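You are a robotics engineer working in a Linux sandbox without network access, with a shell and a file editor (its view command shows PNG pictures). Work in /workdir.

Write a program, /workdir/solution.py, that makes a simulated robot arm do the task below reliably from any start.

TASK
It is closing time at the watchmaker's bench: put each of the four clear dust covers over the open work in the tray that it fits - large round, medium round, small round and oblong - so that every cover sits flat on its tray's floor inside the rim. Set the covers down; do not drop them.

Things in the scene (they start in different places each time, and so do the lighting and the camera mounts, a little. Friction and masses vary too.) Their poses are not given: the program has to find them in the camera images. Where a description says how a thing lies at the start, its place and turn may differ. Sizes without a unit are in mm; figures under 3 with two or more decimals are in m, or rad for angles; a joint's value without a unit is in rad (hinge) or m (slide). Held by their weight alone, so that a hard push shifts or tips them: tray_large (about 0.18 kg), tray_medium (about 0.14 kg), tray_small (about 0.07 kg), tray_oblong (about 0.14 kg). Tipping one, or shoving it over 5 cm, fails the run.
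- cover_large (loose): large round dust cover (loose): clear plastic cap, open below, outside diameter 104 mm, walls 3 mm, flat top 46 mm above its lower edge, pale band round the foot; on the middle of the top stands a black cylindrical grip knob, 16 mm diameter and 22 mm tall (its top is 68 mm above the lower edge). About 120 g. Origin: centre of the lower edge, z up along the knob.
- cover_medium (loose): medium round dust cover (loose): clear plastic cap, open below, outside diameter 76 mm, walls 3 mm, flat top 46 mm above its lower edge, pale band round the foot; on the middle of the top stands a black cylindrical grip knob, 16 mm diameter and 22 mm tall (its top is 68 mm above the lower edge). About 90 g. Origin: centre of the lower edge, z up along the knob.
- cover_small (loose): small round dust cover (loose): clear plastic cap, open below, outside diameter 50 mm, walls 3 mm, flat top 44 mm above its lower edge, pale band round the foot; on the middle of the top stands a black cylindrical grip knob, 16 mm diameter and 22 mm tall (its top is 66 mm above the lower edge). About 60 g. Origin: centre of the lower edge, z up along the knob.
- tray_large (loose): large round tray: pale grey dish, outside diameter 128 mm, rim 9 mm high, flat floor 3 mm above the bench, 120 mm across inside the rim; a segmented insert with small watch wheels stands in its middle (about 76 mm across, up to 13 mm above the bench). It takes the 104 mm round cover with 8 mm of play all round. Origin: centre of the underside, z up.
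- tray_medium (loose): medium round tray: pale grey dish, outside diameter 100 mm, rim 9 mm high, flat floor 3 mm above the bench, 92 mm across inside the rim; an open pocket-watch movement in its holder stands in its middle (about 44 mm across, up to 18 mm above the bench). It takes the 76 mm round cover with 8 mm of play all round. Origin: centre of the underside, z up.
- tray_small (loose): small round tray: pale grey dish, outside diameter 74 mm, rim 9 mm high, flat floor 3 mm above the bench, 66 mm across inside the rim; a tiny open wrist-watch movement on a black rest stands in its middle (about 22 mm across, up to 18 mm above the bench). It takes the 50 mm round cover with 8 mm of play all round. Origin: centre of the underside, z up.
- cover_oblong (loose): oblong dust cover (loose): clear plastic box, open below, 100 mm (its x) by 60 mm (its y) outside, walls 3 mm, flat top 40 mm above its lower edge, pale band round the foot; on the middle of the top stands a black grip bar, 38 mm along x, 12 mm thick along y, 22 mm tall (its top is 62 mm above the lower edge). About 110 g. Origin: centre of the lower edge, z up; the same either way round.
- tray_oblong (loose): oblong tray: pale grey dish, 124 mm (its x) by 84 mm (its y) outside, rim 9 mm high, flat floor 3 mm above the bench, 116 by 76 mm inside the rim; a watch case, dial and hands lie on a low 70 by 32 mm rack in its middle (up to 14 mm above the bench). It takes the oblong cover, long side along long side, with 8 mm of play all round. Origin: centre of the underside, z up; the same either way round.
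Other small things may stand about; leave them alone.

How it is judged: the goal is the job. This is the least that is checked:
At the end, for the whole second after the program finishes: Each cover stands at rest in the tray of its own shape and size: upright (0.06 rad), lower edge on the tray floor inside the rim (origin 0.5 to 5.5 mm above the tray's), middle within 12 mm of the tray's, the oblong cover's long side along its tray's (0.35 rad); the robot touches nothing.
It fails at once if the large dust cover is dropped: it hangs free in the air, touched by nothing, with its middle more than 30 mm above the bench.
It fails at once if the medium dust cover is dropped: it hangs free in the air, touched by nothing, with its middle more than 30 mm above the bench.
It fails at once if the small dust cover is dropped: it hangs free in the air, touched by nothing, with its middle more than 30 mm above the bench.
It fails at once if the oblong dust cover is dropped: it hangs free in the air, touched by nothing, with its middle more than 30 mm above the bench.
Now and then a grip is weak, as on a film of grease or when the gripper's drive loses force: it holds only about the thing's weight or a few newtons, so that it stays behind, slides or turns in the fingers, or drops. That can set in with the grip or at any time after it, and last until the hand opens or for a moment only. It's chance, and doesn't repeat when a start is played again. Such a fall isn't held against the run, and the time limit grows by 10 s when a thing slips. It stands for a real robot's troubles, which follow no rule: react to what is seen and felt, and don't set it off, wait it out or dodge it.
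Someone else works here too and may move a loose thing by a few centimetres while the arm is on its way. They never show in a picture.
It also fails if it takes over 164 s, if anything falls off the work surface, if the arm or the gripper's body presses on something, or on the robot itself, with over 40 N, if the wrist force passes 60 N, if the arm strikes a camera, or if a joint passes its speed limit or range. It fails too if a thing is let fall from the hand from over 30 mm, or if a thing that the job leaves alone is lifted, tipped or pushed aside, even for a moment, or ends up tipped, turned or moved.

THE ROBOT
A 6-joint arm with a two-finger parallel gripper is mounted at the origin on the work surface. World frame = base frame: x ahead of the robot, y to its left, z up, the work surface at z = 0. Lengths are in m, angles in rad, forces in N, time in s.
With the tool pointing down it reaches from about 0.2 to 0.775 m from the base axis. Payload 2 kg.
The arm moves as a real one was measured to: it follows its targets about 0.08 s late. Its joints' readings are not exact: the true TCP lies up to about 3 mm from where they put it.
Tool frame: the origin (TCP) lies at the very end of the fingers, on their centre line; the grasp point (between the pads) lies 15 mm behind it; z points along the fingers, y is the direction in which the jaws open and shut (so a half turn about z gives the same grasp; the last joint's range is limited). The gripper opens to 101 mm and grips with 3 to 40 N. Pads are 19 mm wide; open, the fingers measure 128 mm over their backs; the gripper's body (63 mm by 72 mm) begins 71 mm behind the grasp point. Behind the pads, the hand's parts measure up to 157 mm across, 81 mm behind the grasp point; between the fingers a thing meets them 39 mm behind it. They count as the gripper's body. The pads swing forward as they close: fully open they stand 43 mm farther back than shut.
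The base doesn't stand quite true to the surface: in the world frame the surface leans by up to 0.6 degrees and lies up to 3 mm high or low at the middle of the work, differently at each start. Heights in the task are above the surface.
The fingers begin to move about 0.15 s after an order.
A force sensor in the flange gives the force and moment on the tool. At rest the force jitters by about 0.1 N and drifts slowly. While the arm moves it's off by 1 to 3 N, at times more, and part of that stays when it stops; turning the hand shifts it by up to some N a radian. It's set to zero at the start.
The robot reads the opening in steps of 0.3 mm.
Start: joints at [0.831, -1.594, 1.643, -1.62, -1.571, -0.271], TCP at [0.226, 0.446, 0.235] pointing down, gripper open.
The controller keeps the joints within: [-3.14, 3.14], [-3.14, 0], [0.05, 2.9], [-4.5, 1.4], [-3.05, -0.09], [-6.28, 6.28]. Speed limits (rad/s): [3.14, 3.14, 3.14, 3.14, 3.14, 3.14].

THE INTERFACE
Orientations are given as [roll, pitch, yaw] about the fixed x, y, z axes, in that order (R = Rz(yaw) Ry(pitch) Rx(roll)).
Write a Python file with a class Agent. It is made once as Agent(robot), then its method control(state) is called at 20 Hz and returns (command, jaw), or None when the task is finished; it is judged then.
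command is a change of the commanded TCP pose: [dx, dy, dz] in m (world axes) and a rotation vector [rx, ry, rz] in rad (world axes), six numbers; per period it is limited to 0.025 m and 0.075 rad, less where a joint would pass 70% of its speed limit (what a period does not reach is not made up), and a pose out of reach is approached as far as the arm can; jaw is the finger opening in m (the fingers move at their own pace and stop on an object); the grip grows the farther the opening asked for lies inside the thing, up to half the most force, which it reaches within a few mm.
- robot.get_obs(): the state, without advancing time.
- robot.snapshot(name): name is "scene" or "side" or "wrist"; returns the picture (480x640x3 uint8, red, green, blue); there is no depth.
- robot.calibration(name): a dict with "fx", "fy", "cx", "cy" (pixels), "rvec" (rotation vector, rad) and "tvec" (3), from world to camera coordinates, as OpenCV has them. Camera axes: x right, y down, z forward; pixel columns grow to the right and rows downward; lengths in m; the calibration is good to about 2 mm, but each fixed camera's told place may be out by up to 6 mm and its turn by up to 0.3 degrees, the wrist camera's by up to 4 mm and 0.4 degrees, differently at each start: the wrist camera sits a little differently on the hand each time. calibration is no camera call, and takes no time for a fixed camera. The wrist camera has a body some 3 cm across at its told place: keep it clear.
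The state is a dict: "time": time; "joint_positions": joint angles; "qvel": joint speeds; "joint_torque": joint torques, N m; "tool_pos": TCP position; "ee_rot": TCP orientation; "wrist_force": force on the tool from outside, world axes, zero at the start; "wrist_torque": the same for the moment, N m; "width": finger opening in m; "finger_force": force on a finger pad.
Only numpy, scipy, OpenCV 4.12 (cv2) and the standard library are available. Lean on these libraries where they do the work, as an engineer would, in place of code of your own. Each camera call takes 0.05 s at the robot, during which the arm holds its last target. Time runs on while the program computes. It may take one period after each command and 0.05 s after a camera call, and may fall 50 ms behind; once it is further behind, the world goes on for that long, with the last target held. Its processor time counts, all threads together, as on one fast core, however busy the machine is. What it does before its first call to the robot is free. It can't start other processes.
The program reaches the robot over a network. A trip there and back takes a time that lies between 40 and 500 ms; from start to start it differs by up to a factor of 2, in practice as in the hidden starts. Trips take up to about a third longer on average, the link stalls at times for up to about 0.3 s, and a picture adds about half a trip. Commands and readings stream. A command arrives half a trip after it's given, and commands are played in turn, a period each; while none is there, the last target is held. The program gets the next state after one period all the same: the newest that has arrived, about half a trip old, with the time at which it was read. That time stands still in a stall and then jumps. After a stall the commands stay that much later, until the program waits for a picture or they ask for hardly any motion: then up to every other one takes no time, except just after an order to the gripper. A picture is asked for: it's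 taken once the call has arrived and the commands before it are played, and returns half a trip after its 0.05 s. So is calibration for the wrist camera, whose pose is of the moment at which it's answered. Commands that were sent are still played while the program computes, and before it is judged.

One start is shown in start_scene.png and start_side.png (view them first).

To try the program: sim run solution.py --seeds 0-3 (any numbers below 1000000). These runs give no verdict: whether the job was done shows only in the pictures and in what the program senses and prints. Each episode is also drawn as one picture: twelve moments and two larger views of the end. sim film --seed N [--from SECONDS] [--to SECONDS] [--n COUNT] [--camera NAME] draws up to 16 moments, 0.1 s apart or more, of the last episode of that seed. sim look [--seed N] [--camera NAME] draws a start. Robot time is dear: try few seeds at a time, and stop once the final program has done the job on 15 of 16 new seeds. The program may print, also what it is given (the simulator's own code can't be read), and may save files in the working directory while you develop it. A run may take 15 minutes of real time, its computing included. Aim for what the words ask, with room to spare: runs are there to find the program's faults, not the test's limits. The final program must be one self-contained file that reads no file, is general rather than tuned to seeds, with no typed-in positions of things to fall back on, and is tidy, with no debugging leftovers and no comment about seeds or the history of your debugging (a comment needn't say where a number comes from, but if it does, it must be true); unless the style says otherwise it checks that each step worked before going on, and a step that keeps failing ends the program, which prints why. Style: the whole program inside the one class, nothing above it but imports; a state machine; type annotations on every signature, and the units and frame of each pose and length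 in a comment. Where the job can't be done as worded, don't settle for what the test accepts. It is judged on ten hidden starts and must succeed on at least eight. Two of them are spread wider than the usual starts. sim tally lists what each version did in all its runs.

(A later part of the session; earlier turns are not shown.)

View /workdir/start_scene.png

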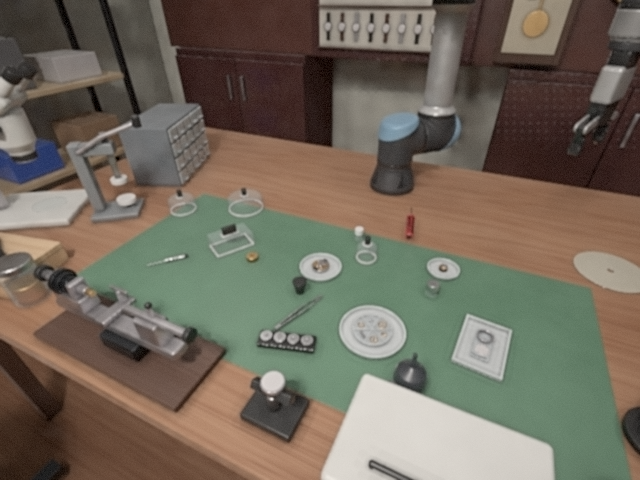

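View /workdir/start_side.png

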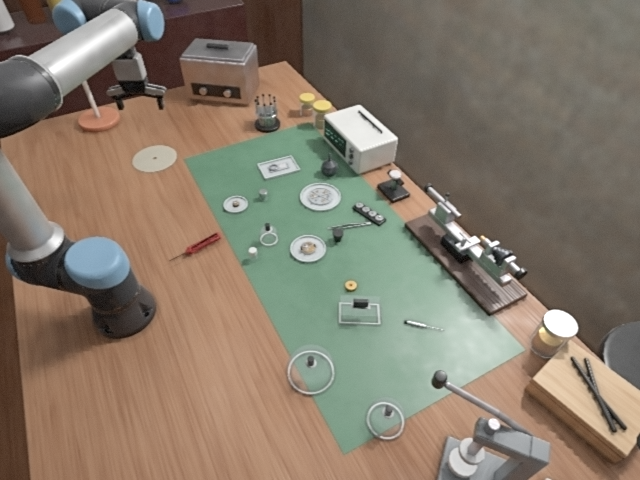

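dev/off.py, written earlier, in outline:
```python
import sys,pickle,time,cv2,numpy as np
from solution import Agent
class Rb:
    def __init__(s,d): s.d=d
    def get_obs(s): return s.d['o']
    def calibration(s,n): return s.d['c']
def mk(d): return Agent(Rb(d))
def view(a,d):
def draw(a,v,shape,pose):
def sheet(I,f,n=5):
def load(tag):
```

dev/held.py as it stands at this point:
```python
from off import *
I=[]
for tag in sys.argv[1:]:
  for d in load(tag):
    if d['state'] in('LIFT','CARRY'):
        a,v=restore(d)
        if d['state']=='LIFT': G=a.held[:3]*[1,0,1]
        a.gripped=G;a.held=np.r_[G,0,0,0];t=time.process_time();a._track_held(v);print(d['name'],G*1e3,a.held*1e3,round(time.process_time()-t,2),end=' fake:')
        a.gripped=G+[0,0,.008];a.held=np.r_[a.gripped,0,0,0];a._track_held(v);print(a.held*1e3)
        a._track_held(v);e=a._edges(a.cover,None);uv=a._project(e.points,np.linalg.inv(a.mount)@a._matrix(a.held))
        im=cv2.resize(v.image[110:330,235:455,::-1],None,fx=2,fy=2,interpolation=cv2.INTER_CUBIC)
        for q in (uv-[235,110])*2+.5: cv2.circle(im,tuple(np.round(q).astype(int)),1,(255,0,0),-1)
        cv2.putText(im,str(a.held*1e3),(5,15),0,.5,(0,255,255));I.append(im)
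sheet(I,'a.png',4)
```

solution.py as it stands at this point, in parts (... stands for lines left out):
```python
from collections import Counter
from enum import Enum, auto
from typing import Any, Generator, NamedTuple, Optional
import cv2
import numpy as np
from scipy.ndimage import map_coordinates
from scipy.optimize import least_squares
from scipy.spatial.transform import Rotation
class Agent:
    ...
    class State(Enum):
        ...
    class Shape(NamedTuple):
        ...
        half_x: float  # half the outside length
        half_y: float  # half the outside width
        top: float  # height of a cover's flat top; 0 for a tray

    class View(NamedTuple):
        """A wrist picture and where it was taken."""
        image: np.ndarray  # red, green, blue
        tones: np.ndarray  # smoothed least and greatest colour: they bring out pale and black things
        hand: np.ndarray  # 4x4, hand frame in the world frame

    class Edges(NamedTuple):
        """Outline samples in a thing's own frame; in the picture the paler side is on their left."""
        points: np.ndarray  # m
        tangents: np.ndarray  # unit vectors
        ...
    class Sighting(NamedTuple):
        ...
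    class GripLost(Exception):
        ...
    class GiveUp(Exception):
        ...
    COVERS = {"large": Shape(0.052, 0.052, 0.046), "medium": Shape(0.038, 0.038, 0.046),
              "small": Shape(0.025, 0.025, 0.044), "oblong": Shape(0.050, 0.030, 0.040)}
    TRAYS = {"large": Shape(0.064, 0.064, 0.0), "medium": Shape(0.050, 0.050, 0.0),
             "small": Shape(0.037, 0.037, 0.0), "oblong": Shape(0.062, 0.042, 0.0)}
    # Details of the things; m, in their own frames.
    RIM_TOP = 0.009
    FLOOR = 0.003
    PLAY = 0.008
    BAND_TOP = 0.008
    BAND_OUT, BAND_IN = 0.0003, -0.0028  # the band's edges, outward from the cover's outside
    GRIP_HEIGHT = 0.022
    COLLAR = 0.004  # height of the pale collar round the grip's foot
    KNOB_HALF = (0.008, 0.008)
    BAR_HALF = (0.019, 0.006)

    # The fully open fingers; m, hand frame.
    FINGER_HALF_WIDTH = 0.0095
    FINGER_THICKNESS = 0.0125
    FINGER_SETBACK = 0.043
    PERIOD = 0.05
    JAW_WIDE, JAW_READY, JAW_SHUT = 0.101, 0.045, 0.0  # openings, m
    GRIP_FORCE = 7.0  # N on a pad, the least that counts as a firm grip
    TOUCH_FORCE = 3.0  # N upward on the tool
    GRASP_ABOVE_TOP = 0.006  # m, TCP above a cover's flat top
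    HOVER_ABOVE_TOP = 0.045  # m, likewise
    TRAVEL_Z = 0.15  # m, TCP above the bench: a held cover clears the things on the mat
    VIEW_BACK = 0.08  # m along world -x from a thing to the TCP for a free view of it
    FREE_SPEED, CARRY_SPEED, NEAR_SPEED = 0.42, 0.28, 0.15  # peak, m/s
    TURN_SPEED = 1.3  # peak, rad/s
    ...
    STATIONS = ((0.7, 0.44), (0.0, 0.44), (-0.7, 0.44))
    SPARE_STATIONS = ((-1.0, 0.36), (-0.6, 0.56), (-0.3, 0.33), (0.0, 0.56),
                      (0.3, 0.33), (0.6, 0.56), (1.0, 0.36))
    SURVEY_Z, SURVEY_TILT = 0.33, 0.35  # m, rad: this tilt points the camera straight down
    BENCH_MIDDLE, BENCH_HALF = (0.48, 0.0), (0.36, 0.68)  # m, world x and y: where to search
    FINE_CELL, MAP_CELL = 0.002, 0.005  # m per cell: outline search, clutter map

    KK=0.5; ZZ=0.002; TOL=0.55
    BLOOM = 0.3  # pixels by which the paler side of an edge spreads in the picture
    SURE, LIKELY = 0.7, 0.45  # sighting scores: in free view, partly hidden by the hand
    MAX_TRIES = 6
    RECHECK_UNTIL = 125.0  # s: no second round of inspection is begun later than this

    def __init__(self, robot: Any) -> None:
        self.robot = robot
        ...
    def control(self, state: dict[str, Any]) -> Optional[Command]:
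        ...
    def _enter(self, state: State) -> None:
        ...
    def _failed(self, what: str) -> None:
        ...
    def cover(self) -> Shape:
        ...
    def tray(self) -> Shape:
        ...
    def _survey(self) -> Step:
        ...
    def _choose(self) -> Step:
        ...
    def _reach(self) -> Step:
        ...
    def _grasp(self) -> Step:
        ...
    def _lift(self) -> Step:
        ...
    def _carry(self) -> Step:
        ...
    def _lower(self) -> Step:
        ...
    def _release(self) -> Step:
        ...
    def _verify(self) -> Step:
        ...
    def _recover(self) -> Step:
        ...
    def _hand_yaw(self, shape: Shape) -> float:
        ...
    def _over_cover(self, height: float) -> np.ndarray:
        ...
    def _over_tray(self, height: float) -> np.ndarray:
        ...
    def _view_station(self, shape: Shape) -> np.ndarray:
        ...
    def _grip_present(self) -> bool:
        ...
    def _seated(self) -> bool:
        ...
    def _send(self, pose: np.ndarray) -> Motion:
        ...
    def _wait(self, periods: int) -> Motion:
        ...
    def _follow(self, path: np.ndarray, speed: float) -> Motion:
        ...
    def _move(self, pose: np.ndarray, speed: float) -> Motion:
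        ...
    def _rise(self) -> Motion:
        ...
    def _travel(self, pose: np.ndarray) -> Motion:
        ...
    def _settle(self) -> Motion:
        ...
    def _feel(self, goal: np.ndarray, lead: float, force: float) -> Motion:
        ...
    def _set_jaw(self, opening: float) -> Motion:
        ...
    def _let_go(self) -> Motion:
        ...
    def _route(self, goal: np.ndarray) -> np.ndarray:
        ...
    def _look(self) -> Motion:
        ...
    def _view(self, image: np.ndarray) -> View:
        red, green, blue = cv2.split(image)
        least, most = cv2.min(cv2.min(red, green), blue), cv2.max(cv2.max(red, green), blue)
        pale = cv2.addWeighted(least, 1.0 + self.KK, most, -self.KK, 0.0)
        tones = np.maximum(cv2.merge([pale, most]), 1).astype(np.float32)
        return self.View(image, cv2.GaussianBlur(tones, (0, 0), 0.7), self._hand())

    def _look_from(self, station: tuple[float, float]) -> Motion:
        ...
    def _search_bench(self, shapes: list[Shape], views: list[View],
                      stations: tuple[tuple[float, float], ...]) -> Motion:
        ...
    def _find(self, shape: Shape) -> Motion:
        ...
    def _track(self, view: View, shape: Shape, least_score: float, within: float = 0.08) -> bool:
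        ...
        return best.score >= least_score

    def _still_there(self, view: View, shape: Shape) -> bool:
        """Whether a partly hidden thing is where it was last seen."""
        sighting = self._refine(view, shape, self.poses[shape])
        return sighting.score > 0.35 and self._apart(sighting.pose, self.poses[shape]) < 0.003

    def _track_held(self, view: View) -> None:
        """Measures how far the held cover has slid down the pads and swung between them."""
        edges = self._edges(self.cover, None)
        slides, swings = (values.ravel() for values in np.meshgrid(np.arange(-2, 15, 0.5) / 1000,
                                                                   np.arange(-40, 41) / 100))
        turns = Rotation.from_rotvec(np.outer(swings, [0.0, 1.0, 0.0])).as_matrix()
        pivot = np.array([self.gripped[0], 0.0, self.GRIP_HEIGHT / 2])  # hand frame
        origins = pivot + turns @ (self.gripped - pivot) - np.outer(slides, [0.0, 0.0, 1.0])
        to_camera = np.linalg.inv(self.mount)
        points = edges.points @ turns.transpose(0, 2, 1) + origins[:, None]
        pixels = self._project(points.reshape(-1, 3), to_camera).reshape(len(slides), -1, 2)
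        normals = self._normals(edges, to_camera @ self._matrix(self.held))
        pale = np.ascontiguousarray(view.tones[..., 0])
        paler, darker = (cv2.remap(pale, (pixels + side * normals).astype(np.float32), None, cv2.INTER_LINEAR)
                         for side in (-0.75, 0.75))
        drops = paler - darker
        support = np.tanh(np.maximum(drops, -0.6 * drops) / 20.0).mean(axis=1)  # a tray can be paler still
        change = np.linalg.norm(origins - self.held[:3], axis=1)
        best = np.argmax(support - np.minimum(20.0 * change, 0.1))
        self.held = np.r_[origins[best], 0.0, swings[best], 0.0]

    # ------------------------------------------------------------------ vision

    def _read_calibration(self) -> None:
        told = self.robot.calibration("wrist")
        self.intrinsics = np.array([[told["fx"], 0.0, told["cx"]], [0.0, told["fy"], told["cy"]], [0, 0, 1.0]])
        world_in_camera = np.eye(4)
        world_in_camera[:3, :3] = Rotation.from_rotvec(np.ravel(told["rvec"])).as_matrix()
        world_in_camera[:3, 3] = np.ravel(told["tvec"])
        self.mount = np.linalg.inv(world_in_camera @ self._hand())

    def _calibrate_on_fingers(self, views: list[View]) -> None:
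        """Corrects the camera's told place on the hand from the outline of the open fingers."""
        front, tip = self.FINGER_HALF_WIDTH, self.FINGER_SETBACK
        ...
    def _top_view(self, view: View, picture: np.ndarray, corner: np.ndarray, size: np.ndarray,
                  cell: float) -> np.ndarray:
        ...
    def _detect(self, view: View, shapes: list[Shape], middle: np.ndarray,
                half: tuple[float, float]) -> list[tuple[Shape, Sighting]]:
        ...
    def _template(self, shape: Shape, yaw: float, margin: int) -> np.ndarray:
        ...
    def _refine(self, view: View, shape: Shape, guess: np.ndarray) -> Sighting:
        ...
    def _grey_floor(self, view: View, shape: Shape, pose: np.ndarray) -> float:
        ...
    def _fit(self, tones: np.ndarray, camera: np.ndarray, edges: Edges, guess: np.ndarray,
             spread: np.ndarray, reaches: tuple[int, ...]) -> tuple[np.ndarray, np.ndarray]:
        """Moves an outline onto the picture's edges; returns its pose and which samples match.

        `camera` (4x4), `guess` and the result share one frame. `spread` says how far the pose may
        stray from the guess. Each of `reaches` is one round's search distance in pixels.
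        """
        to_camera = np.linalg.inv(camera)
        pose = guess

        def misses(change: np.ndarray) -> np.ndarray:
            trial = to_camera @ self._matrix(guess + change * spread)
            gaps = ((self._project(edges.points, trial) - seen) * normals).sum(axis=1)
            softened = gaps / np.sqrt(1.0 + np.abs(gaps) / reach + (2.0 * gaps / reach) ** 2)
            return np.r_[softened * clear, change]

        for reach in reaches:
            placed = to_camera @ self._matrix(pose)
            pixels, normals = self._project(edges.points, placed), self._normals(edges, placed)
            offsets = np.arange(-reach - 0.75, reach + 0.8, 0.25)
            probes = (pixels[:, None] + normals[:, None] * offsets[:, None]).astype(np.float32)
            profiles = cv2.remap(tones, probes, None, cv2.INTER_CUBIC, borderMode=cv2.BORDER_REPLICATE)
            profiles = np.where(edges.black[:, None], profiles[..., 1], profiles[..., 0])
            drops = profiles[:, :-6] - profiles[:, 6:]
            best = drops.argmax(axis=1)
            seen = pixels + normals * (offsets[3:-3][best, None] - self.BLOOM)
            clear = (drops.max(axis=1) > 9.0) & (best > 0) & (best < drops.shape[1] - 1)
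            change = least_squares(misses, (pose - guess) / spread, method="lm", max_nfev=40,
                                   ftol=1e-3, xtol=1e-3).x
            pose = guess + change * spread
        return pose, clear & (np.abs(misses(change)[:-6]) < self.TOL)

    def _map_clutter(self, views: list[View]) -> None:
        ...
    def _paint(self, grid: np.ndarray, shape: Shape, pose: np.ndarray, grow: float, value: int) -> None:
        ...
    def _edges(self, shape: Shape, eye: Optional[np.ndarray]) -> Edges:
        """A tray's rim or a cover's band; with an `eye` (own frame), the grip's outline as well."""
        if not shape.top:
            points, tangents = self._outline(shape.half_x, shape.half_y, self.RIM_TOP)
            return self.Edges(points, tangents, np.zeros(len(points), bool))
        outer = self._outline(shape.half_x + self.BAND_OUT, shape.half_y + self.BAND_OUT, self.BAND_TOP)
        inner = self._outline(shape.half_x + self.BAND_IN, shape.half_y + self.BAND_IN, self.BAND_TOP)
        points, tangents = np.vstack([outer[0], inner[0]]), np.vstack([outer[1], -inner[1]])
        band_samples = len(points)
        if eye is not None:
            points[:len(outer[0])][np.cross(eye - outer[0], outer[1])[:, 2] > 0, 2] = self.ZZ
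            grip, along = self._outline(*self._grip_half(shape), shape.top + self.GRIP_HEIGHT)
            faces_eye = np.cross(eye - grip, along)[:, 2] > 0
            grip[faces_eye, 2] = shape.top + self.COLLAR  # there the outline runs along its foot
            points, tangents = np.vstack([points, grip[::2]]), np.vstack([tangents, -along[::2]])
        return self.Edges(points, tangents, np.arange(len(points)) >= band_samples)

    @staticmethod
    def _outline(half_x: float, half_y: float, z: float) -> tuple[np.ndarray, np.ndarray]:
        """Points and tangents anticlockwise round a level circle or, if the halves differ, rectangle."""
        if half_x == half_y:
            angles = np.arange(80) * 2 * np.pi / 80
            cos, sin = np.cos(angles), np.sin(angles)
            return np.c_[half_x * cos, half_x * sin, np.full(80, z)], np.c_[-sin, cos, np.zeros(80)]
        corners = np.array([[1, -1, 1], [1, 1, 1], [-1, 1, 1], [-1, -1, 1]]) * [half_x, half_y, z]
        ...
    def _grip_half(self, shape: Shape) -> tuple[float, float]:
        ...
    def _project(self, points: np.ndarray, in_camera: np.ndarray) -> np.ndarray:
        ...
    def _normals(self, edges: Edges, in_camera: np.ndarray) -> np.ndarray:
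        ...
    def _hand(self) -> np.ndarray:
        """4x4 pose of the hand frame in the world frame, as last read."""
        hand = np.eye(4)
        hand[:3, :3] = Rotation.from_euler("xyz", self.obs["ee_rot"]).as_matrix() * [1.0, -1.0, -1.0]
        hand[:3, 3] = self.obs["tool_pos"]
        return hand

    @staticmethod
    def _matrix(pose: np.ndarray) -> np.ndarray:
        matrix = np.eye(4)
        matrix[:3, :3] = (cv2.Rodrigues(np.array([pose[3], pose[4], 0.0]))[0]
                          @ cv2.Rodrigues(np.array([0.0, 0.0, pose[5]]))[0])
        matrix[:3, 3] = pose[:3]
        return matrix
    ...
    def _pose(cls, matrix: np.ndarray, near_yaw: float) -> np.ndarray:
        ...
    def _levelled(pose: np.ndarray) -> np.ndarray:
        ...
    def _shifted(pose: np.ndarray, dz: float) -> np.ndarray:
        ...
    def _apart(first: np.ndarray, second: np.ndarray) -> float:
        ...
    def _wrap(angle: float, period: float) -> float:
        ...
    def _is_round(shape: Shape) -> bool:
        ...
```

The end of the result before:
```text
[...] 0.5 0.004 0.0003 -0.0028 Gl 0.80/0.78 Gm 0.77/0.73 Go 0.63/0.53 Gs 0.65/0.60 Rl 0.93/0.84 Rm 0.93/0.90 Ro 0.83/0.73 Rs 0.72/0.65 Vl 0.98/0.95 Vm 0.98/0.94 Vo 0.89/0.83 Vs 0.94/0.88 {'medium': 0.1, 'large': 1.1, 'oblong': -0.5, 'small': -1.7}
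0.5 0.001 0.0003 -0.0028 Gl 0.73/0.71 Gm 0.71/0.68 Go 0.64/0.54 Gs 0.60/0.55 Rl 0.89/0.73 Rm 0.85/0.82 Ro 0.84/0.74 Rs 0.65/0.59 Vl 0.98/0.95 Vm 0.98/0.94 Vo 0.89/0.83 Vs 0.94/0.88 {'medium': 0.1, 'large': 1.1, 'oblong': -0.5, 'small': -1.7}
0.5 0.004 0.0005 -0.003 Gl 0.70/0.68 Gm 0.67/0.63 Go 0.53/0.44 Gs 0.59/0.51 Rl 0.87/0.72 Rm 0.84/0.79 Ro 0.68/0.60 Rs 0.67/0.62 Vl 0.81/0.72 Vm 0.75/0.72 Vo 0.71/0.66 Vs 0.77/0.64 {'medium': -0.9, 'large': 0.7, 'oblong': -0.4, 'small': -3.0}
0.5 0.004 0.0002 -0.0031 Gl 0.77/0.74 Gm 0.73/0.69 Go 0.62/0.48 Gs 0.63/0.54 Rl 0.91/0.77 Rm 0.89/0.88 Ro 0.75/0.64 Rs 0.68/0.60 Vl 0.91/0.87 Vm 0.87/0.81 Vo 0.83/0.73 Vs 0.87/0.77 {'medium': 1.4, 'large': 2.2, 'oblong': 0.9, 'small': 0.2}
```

```bash
cd /workdir; python3 - <<'E'
s=open('solution.py').read()
s=s.replace("""            points[:len(outer[0])][np.cross(eye - outer[0], outer[1])[:, 2] > 0, 2] = self.ZZ
""","").replace("    KK=0.5; ZZ=0.002; TOL=0.55\n","").replace("cv2.addWeighted(least, 1.0 + self.KK, most, -self.KK, 0.0)","cv2.addWeighted(least, 1.5, most, -0.5, 0.0)")
s=s.replace("# smoothed least and greatest colour: they bring out pale and black things","# smoothed paleness (light and colourless) and brightness")
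a=s.index("        def misses");b=s.index("        for reach in reaches")
s=s[:a]+'''        def gaps(change: np.ndarray) -> np.ndarray:
            trial = to_camera @ self._matrix(guess + change * spread)
            return ((self._project(edges.points, trial) - seen) * normals).sum(axis=1)

        def misses(change: np.ndarray) -> np.ndarray:
            gap = gaps(change)
            softened = gap / np.sqrt(1.0 + np.abs(gap) / reach + (2.0 * gap / reach) ** 2)
            return np.r_[softened * clear, change]

'''+s[b:]
s=s.replace("        return pose, clear & (np.abs(misses(change)[:-6]) < self.TOL)","""        tolerance = 0.5 + 0.00045 * self.intrinsics[0, 0] / abs(placed[2, 3])  # pixels
        return pose, clear & (np.abs(gaps(change)) < tolerance)""")
s=s.replace("    COLLAR = 0.004  # height of the pale collar round the grip's foot","    COLLAR = 0.004  # height and width of the pale collar round the grip's foot")
a=s.index("    def _track_held");b=s.index("    # ------------------------------------------------------------------ vision")
s=s[:a]+'''    def _track_held(self, view: View) -> None:
        """Measures how far the held cover has slid down the pads and swung between them.

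        The estimate changes only if the band and the collar both lie clearly better elsewhere.
        """
        slides, swings = (values.ravel() for values in np.meshgrid(np.arange(-2, 15) / 1000,
                                                                   np.arange(-40, 41) / 100))
        turns = Rotation.from_rotvec(np.outer(swings, [0.0, 1.0, 0.0])).as_matrix()
        pivot = np.array([self.gripped[0], 0.0, self.GRIP_HEIGHT / 2])  # hand frame
        origins = pivot + turns @ (self.gripped - pivot) - np.outer(slides, [0.0, 0.0, 1.0])
        to_camera = np.linalg.inv(self.mount)
        supports = []
        for edges, tone in ((self._edges(self.cover, None), 0), (self._collar_edges(self.cover), 1)):
            points = edges.points @ turns.transpose(0, 2, 1) + origins[:, None]
            pixels = self._project(points.reshape(-1, 3), to_camera).reshape(len(slides), -1, 2)
            normals = self._normals(edges, to_camera @ self._matrix(self.held))
            picture = np.ascontiguousarray(view.tones[..., tone])
            profile = np.array([cv2.remap(picture, (pixels + offset * normals).astype(np.float32), None,
                                          cv2.INTER_LINEAR) for offset in (-1.2, -0.4, 0.4, 1.2)])
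            contrast = np.abs(profile[:2] - profile[2:]).max(axis=0)  # the background may be paler
            supports.append(np.tanh(contrast / 25.0).mean(axis=1))
        supports = np.array(supports)
        now = np.argmin(np.linalg.norm(origins - self.held[:3], axis=1))
        best = np.argmax(supports.sum(axis=0))
        gains = supports[:, best] - supports[:, now]
        if gains.min() > 0.03 and gains.sum() > 0.25:
            self.held = np.r_[origins[best], 0.0, swings[best], 0.0]

'''+s[b:]
s=s.replace('''    @staticmethod
    def _outline''','''    def _collar_edges(self, shape: Shape) -> Edges:
        """Both edges of a held cover's collar, as far as they show in front of the fingers."""
        half_x, half_y = self._grip_half(shape)
        height = shape.top + self.COLLAR
        outer = self._outline(half_x + self.COLLAR, half_y + self.COLLAR, height)
        inner = self._outline(half_x, half_y, height)
        points, tangents = np.vstack([outer[0], inner[0]]), np.vstack([outer[1], -inner[1]])
        front = np.abs(tangents[:, 1]) > 0.75
        front &= points[:, 0] > 0
        return self.Edges(points[front], tangents[front], np.zeros(front.sum(), bool))

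    @staticmethod
    def _outline''')
open('solution.py','w').write(s)
E
cat > dev/held.py <<'E'
from off import *
I=[]
for tag in sys.argv[1:]:
  for d in load(tag)[:32]:
    if d['state'] in('LIFT','CARRY'):
        a,v=restore(d)
        if d['state']=='LIFT': G=a.held[:3]*[1,0,1]
        out=[]
        for f in ([0,0,0],[0,0,.005],[0,0,.01]):
            a.gripped=G+f;a.held=np.r_[a.gripped,0,0,0];t=time.process_time();a._track_held(v);out.append(np.r_[a.held[[0,2]]-G[[0,2]],a.held[4]]*1e3)
        print(tag,d['state'],d['name'],*out,round(time.process_time()-t,2))
        if d['state']=='CARRY' and len(I)<15:
            e=a._collar_edges(a.cover);uv=a._project(e.points,np.linalg.inv(a.mount)@a._matrix(np.r_[G,0,0,0]))
            im=cv2.resize(v.image[200:280,305:385,::-1],(400,400),interpolation=cv2.INTER_CUBIC)
            for q in (uv-[305,200])*5+2: cv2.circle(im,tuple(np.round(q).astype(int)),1,(255,0,0),-1)
            I.append(im)
sheet(I,'a.png')
E
python3 dev/held.py 699a6f 318c16 509cb2 fb5a8d 992b6a 09910f f83583 aa1219
```

View /workdir/a.png

```text
699a6f LIFT medium [0. 0. 0.] [ 0. -0.  0.] [ 0. -0.  0.] 0.07
699a6f CARRY medium [0. 0. 0.] [ 0. -1.  0.] [ 0. -1.  0.] 0.07
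699a6f LIFT large [0. 0. 0.] [ 0. -1.  0.] [ 0. -1.  0.] 0.08
699a6f CARRY large [0. 0. 0.] [0. 0. 0.] [  0.5   0.  -10. ] 0.08
699a6f LIFT oblong [0. 0. 0.] [ -5.6  -0.7 110. ] [  0.5  -1.  -10. ] 0.06
699a6f CARRY oblong [0. 0. 0.] [ -5.6  -0.7 110. ] [-11.9   2.6 260. ] 0.07
699a6f LIFT small [0. 0. 0.] [  0.6   1.  -10. ] [  1.   1. -20.] 0.07
699a6f CARRY small [0. 0. 0.] [  0.6   1.  -10. ] [  0.5   0.  -10. ] 0.08
318c16 LIFT large [0. 0. 0.] [-0.6 -2.  10. ] [-0.5 -2.  10. ] 0.07
318c16 CARRY large [0. 0. 0.] [-0.6 -2.  10. ] [-0.5 -2.  10. ] 0.07
318c16 LIFT oblong [  0.6  -2.  -10. ] [  0.5  -2.  -10. ] [  0.5  -2.  -10. ] 0.06
318c16 CARRY oblong [ -5.7  -3.7 100. ] [ -6.2  -2.6 120. ] [ -5.6  -0.7 120. ] 0.06
318c16 LIFT medium [0. 0. 0.] [-0.6 -2.  10. ] [-0.5 -2.  10. ] 0.08
318c16 CARRY medium [0. 0. 0.] [ 0. -1.  0.] [ 0. -1.  0.] 0.08
318c16 LIFT small [0. 0. 0.] [ 0. -1.  0.] [ 0. -1.  0.] 0.08
318c16 LIFT small [0. 0. 0.] [ 0. -1.  0.] [ 0. -1.  0.] 0.07
318c16 CARRY small [0. 0. 0.] [ 0. -1.  0.] [ 0. -1.  0.] 0.09
509cb2 LIFT medium [0. 0. 0.] [ 0. -1.  0.] [ 0. -1.  0.] 0.08
509cb2 CARRY medium [0. 0. 0.] [ 0. -1.  0.] [ 0. -1.  0.] 0.07
509cb2 LIFT small [0. 0. 0.] [-0.6 -1.  10. ] [ 0. -1.  0.] 0.07
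509cb2 CARRY small [0. 0. 0.] [-0.6 -1.  10. ] [ 0. -1.  0.] 0.08
509cb2 LIFT large [0. 0. 0.] [-0.6 -2.  10. ] [-0.5 -2.  10. ] 0.07
509cb2 CARRY large [0. 0. 0.] [ 0. -1.  0.] [ 0. -1.  0.] 0.08
509cb2 LIFT oblong [0. 0. 0.] [ 0. -1.  0.] [ 0. -1.  0.] 0.08
509cb2 CARRY oblong [0. 0. 0.] [ -5.7  -0.7 110. ] [ -5.2   0.3 110. ] 0.08
fb5a8d LIFT small [0. 0. 0.] [ 0. -0.  0.] [  0.5   0.  -10. ] 0.07
fb5a8d CARRY small [0. 0. 0.] [  1.1   2.  -20. ] [  1.   2. -20.] 0.07
fb5a8d LIFT oblong [0. 0. 0.] [ -5.2  -0.7 100. ] [ 0. -1.  0.] 0.08
fb5a8d CARRY oblong [0. 0. 0.] [-4.6 -0.8 90. ] [ -4.7   0.2 100. ] 0.08
fb5a8d LIFT large [0. 0. 0.] [0. 0. 0.] [  0.5   0.  -10. ] 0.08
fb5a8d CARRY large [0. 0. 0.] [0. 0. 0.] [0. 0. 0.] 0.08
fb5a8d LIFT medium [0. 0. 0.] [  0.6   1.  -10. ] [  0.5   1.  -10. ] 0.08
fb5a8d CARRY medium [0. 0. 0.] [  0.6   1.  -10. ] [  0.5   1.  -10. ] 0.08
992b6a LIFT oblong [0. 0. 0.] [ -5.7  -0.7 110. ] [ -5.6   1.3 120. ] 0.07
992b6a CARRY oblong [0. 0. 0.] [ -5.7  -0.7 110. ] [ -5.1   1.3 110. ] 0.06
992b6a CARRY oblong [0. 0. 0.] [ -6.2  -0.6 120. ] [ -5.1   1.3 110. ] 0.06
992b6a CARRY oblong [0. 0. 0.] [ -5.7  -0.7 110. ] [ -5.1   1.3 110. ] 0.08
992b6a CARRY oblong [0. 0. 0.] [ -5.7  -0.7 110. ] [ -5.1   1.3 110. ] 0.06
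992b6a CARRY oblong [0. 0. 0.] [ -5.7  -0.7 110. ] [ -5.1   1.3 110. ] 0.06
992b6a CARRY oblong [0. 0. 0.] [ -5.7  -0.7 110. ] [ -4.7   1.2 100. ] 0.06
09910f LIFT large [0. 0. 0.] [ 0. -0.  0.] [ 0. -0.  0.] 0.08
09910f CARRY large [0. 0. 0.] [ 0. -1.  0.] [ 0. -1.  0.] 0.08
09910f LIFT oblong [0. 0. 0.] [  0.5   0.  -10. ] [  0.5   0.  -10. ] 0.06
09910f CARRY oblong [0. 0. 0.] [-4.7 -0.8 90. ] [ -4.7   1.2 100. ] 0.08
09910f LIFT medium [0. 0. 0.] [ 0. -0.  0.] [ 0. -0.  0.] 0.07
09910f CARRY medium [0. 0. 0.] [  0.6   0.  -10. ] [  0.5   0.  -10. ] 0.08
09910f LIFT small [0. 0. 0.] [  0.6   0.  -10. ] [  0.5   0.  -10. ] 0.08
09910f CARRY small [0. 0. 0.] [0. 0. 0.] [  0.5   0.  -10. ] 0.08
f83583 LIFT large [0. 0. 0.] [0. 0. 0.] [0. 0. 0.] 0.08
f83583 CARRY large [0. 0. 0.] [0. 0. 0.] [  0.5   0.  -10. ] 0.08
f83583 LIFT small [0. 0. 0.] [  0.6   1.  -10. ] [  0.5   1.  -10. ] 0.07
f83583 CARRY small [0. 0. 0.] [  0.6   1.  -10. ] [  0.5   1.  -10. ] 0.08
f83583 LIFT oblong [0. 0. 0.] [  0.5   0.  -10. ] [-4.2  1.2 90. ] 0.06
f83583 CARRY oblong [0. 0. 0.] [  0.5   0.  -10. ] [-4.2  1.2 90. ] 0.08
f83583 LIFT medium [0. 0. 0.] [ 0. -0.  0.] [  0.5   0.  -10. ] 0.07
f83583 CARRY medium [0. 0. 0.] [ 0. -0.  0.] [  0.5   0.  -10. ] 0.08
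aa1219 LIFT large [0. 0. 0.] [ 0. -1.  0.] [ 0. -1.  0.] 0.08
aa1219 CARRY large [0. 0. 0.] [ 0. -1.  0.] [ 0. -1.  0.] 0.08
aa1219 LIFT small [0. 0. 0.] [  0.6   0.  -10. ] [0. 0. 0.] 0.08
aa1219 CARRY small [0. 0. 0.] [  0.6   0.  -10. ] [  0.5   0.  -10. ] 0.08
aa1219 LIFT medium [0. 0. 0.] [ 0. -1.  0.] [ 0. -1.  0.] 0.08
aa1219 CARRY medium [0. 0. 0.] [ 0. -1.  0.] [ 0. -1.  0.] 0.08
aa1219 LIFT oblong [0. 0. 0.] [-4.7 -1.8 90. ] [-4.3 -0.8 90. ] 0.07
aa1219 CARRY oblong [0. 0. 0.] [-4.7 -1.8 90. ] [-4.3 -0.8 90. ] 0.07
```

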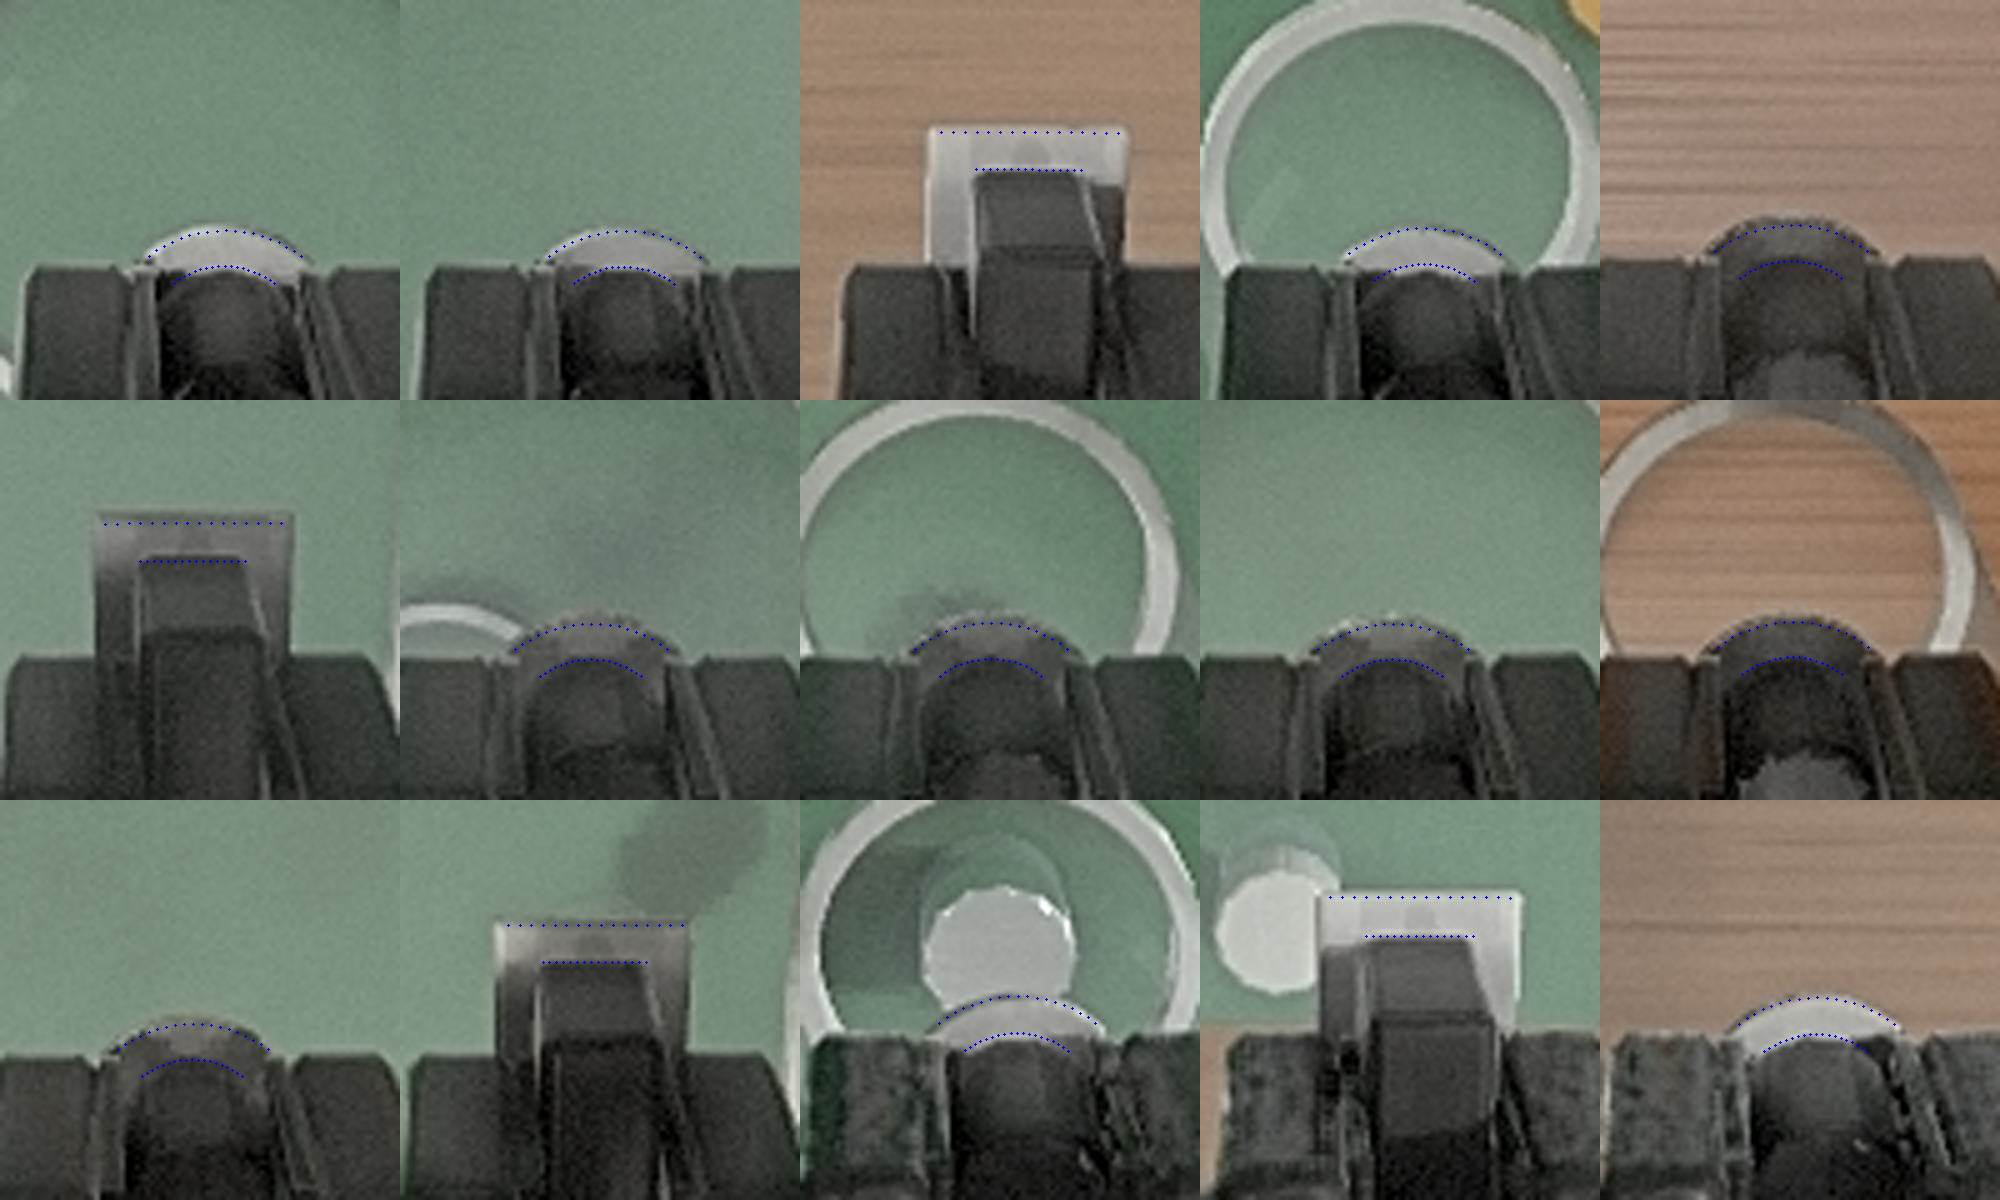

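```bash
cd /workdir; python3 - <<'E'
s=open('solution.py').read()
s=s.replace("""        height = shape.top + self.COLLAR
        outer = self._outline(half_x + self.COLLAR, half_y + self.COLLAR, height)
        inner = self._outline(half_x, half_y, height)
""","""        outer = self._outline(half_x + self.COLLAR, half_y + self.COLLAR, shape.top + 0.001)
        inner = self._outline(half_x, half_y, shape.top + self.COLLAR)
""")
s=s.replace("""            contrast = np.abs(profile[:2] - profile[2:]).max(axis=0)  # the background may be paler
            supports.append(np.tanh(contrast / 25.0).mean(axis=1))
""","""            drops = np.tanh((profile[:2] - profile[2:]) / 20.0)
            either_way = np.maximum(drops, -0.4 * drops)  # in shade the background can be the paler
            supports.append(either_way.max(axis=0).mean(axis=1))
""")
s=s.replace("best = np.argmax(supports.sum(axis=0))","best = np.argmax(supports.sum(axis=0) - 0.5 * np.abs(swings))  # its weight keeps a cover upright")
open('solution.py','w').write(s)
E
python3 dev/held.py 699a6f 318c16 509cb2 fb5a8d 992b6a 09910f f83583 aa1219 > dev/o.txt; grep oblong dev/o.txt; grep -v oblong dev/o.txt | awk 'NR%2'
```

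```text
699a6f LIFT oblong [0. 0. 0.] [  1.   1. -20.] [  0.9   0.  -20. ] 0.08
699a6f CARRY oblong [0. 0. 0.] [  1.   1. -20.] [  1.4   1.  -30. ] 0.08
318c16 LIFT oblong [0. 0. 0.] [  0.5  -1.  -10. ] [  0.5  -1.  -10. ] 0.07
318c16 CARRY oblong [0. 0. 0.] [ -5.2  -0.7 100. ] [ -5.1   0.3 110. ] 0.09
509cb2 LIFT oblong [0. 0. 0.] [  0.5   1.  -10. ] [  0.5   0.  -10. ] 0.07
509cb2 CARRY oblong [0. 0. 0.] [0. 1. 0.] [0. 1. 0.] 0.08
fb5a8d LIFT oblong [0. 0. 0.] [  1.   0. -20.] [  0.9   0.  -20. ] 0.08
fb5a8d CARRY oblong [0. 0. 0.] [  0.5   1.  -10. ] [  0.9   1.  -20. ] 0.06
992b6a LIFT oblong [0. 0. 0.] [ 0. -0.  0.] [ 0. -0.  0.] 0.07
992b6a CARRY oblong [0. 0. 0.] [  0.5   1.  -10. ] [  0.5   1.  -10. ] 0.1
992b6a CARRY oblong [0. 0. 0.] [  0.5   1.  -10. ] [  0.5   1.  -10. ] 0.06
992b6a CARRY oblong [0. 0. 0.] [  0.5   1.  -10. ] [  0.5   1.  -10. ] 0.08
992b6a CARRY oblong [0. 0. 0.] [  0.5   1.  -10. ] [  0.5   1.  -10. ] 0.08
992b6a CARRY oblong [0. 0. 0.] [  0.5   1.  -10. ] [  0.5   1.  -10. ] 0.07
992b6a CARRY oblong [0. 0. 0.] [  0.5   1.  -10. ] [  0.5   1.  -10. ] 0.07
09910f LIFT oblong [0. 0. 0.] [ 0. -0.  0.] [  0.5   0.  -10. ] 0.09
09910f CARRY oblong [0. 0. 0.] [  0.5   1.  -10. ] [  0.5   1.  -10. ] 0.08
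f83583 LIFT oblong [0. 0. 0.] [  1.   1. -20.] [  0.9   1.  -20. ] 0.08
f83583 CARRY oblong [0. 0. 0.] [  1.6   1.  -30. ] [  3.8   0.2 -80. ] 0.08
aa1219 LIFT oblong [0. 0. 0.] [  0.5   0.  -10. ] [  0.5   0.  -10. ] 0.09
aa1219 CARRY oblong [0. 0. 0.] [ 0. -0.  0.] [ 0. -0.  0.] 0.08
699a6f LIFT medium [0. 0. 0.] [  0.6   2.  -10. ] [  0.5   2.  -10. ] 0.08
699a6f LIFT large [0. 0. 0.] [  0.6   2.  -10. ] [  0.5   2.  -10. ] 0.08
699a6f LIFT small [0. 0. 0.] [  1.1   3.  -20. ] [  1.5   3.  -30. ] 0.08
318c16 LIFT large [0. 0. 0.] [ 0. -1.  0.] [ 0. -1.  0.] 0.08
318c16 LIFT medium [0. 0. 0.] [ 0. -0.  0.] [ 0. -0.  0.] 0.08
318c16 LIFT small [0. 0. 0.] [0. 0. 0.] [0. 0. 0.] 0.09
318c16 CARRY small [0. 0. 0.] [ 0. -0.  0.] [ 0. -0.  0.] 0.09
509cb2 CARRY medium [0. 0. 0.] [  0.6   0.  -10. ] [  0.5   0.  -10. ] 0.08
509cb2 CARRY small [0. 0. 0.] [0. 0. 0.] [0. 0. 0.] 0.06
509cb2 CARRY large [0. 0. 0.] [ 0. -0.  0.] [ 0. -0.  0.] 0.07
fb5a8d CARRY small [0. 0. 0.] [  1.7   4.  -30. ] [  1.   3. -20.] 0.1
fb5a8d CARRY large [0. 0. 0.] [  0.6   2.  -10. ] [  0.5   2.  -10. ] 0.08
fb5a8d CARRY medium [0. 0. 0.] [  1.2   3.  -20. ] [  1.1   3.  -20. ] 0.07
09910f CARRY large [0. 0. 0.] [ 0. -0.  0.] [ 0. -0.  0.] 0.08
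09910f CARRY medium [0. 0. 0.] [  0.6   2.  -10. ] [  0.5   2.  -10. ] 0.09
09910f CARRY small [0. 0. 0.] [  0.6   2.  -10. ] [  1.   2. -20.] 0.08
f83583 CARRY large [0. 0. 0.] [  0.6   1.  -10. ] [  0.5   1.  -10. ] 0.08
f83583 CARRY small [0. 0. 0.] [  1.1   2.  -20. ] [  1.   2. -20.] 0.08
f83583 CARRY medium [0. 0. 0.] [  1.2   2.  -20. ] [  1.1   2.  -20. ] 0.07
aa1219 CARRY large [0. 0. 0.] [  0.6   1.  -10. ] [  0.5   1.  -10. ] 0.09
aa1219 CARRY small [0. 0. 0.] [  0.6   2.  -10. ] [  1.   2. -20.] 0.08
aa1219 CARRY medium [0. 0. 0.] [  0.6   1.  -10. ] [  0.5   1.  -10. ] 0.09
```

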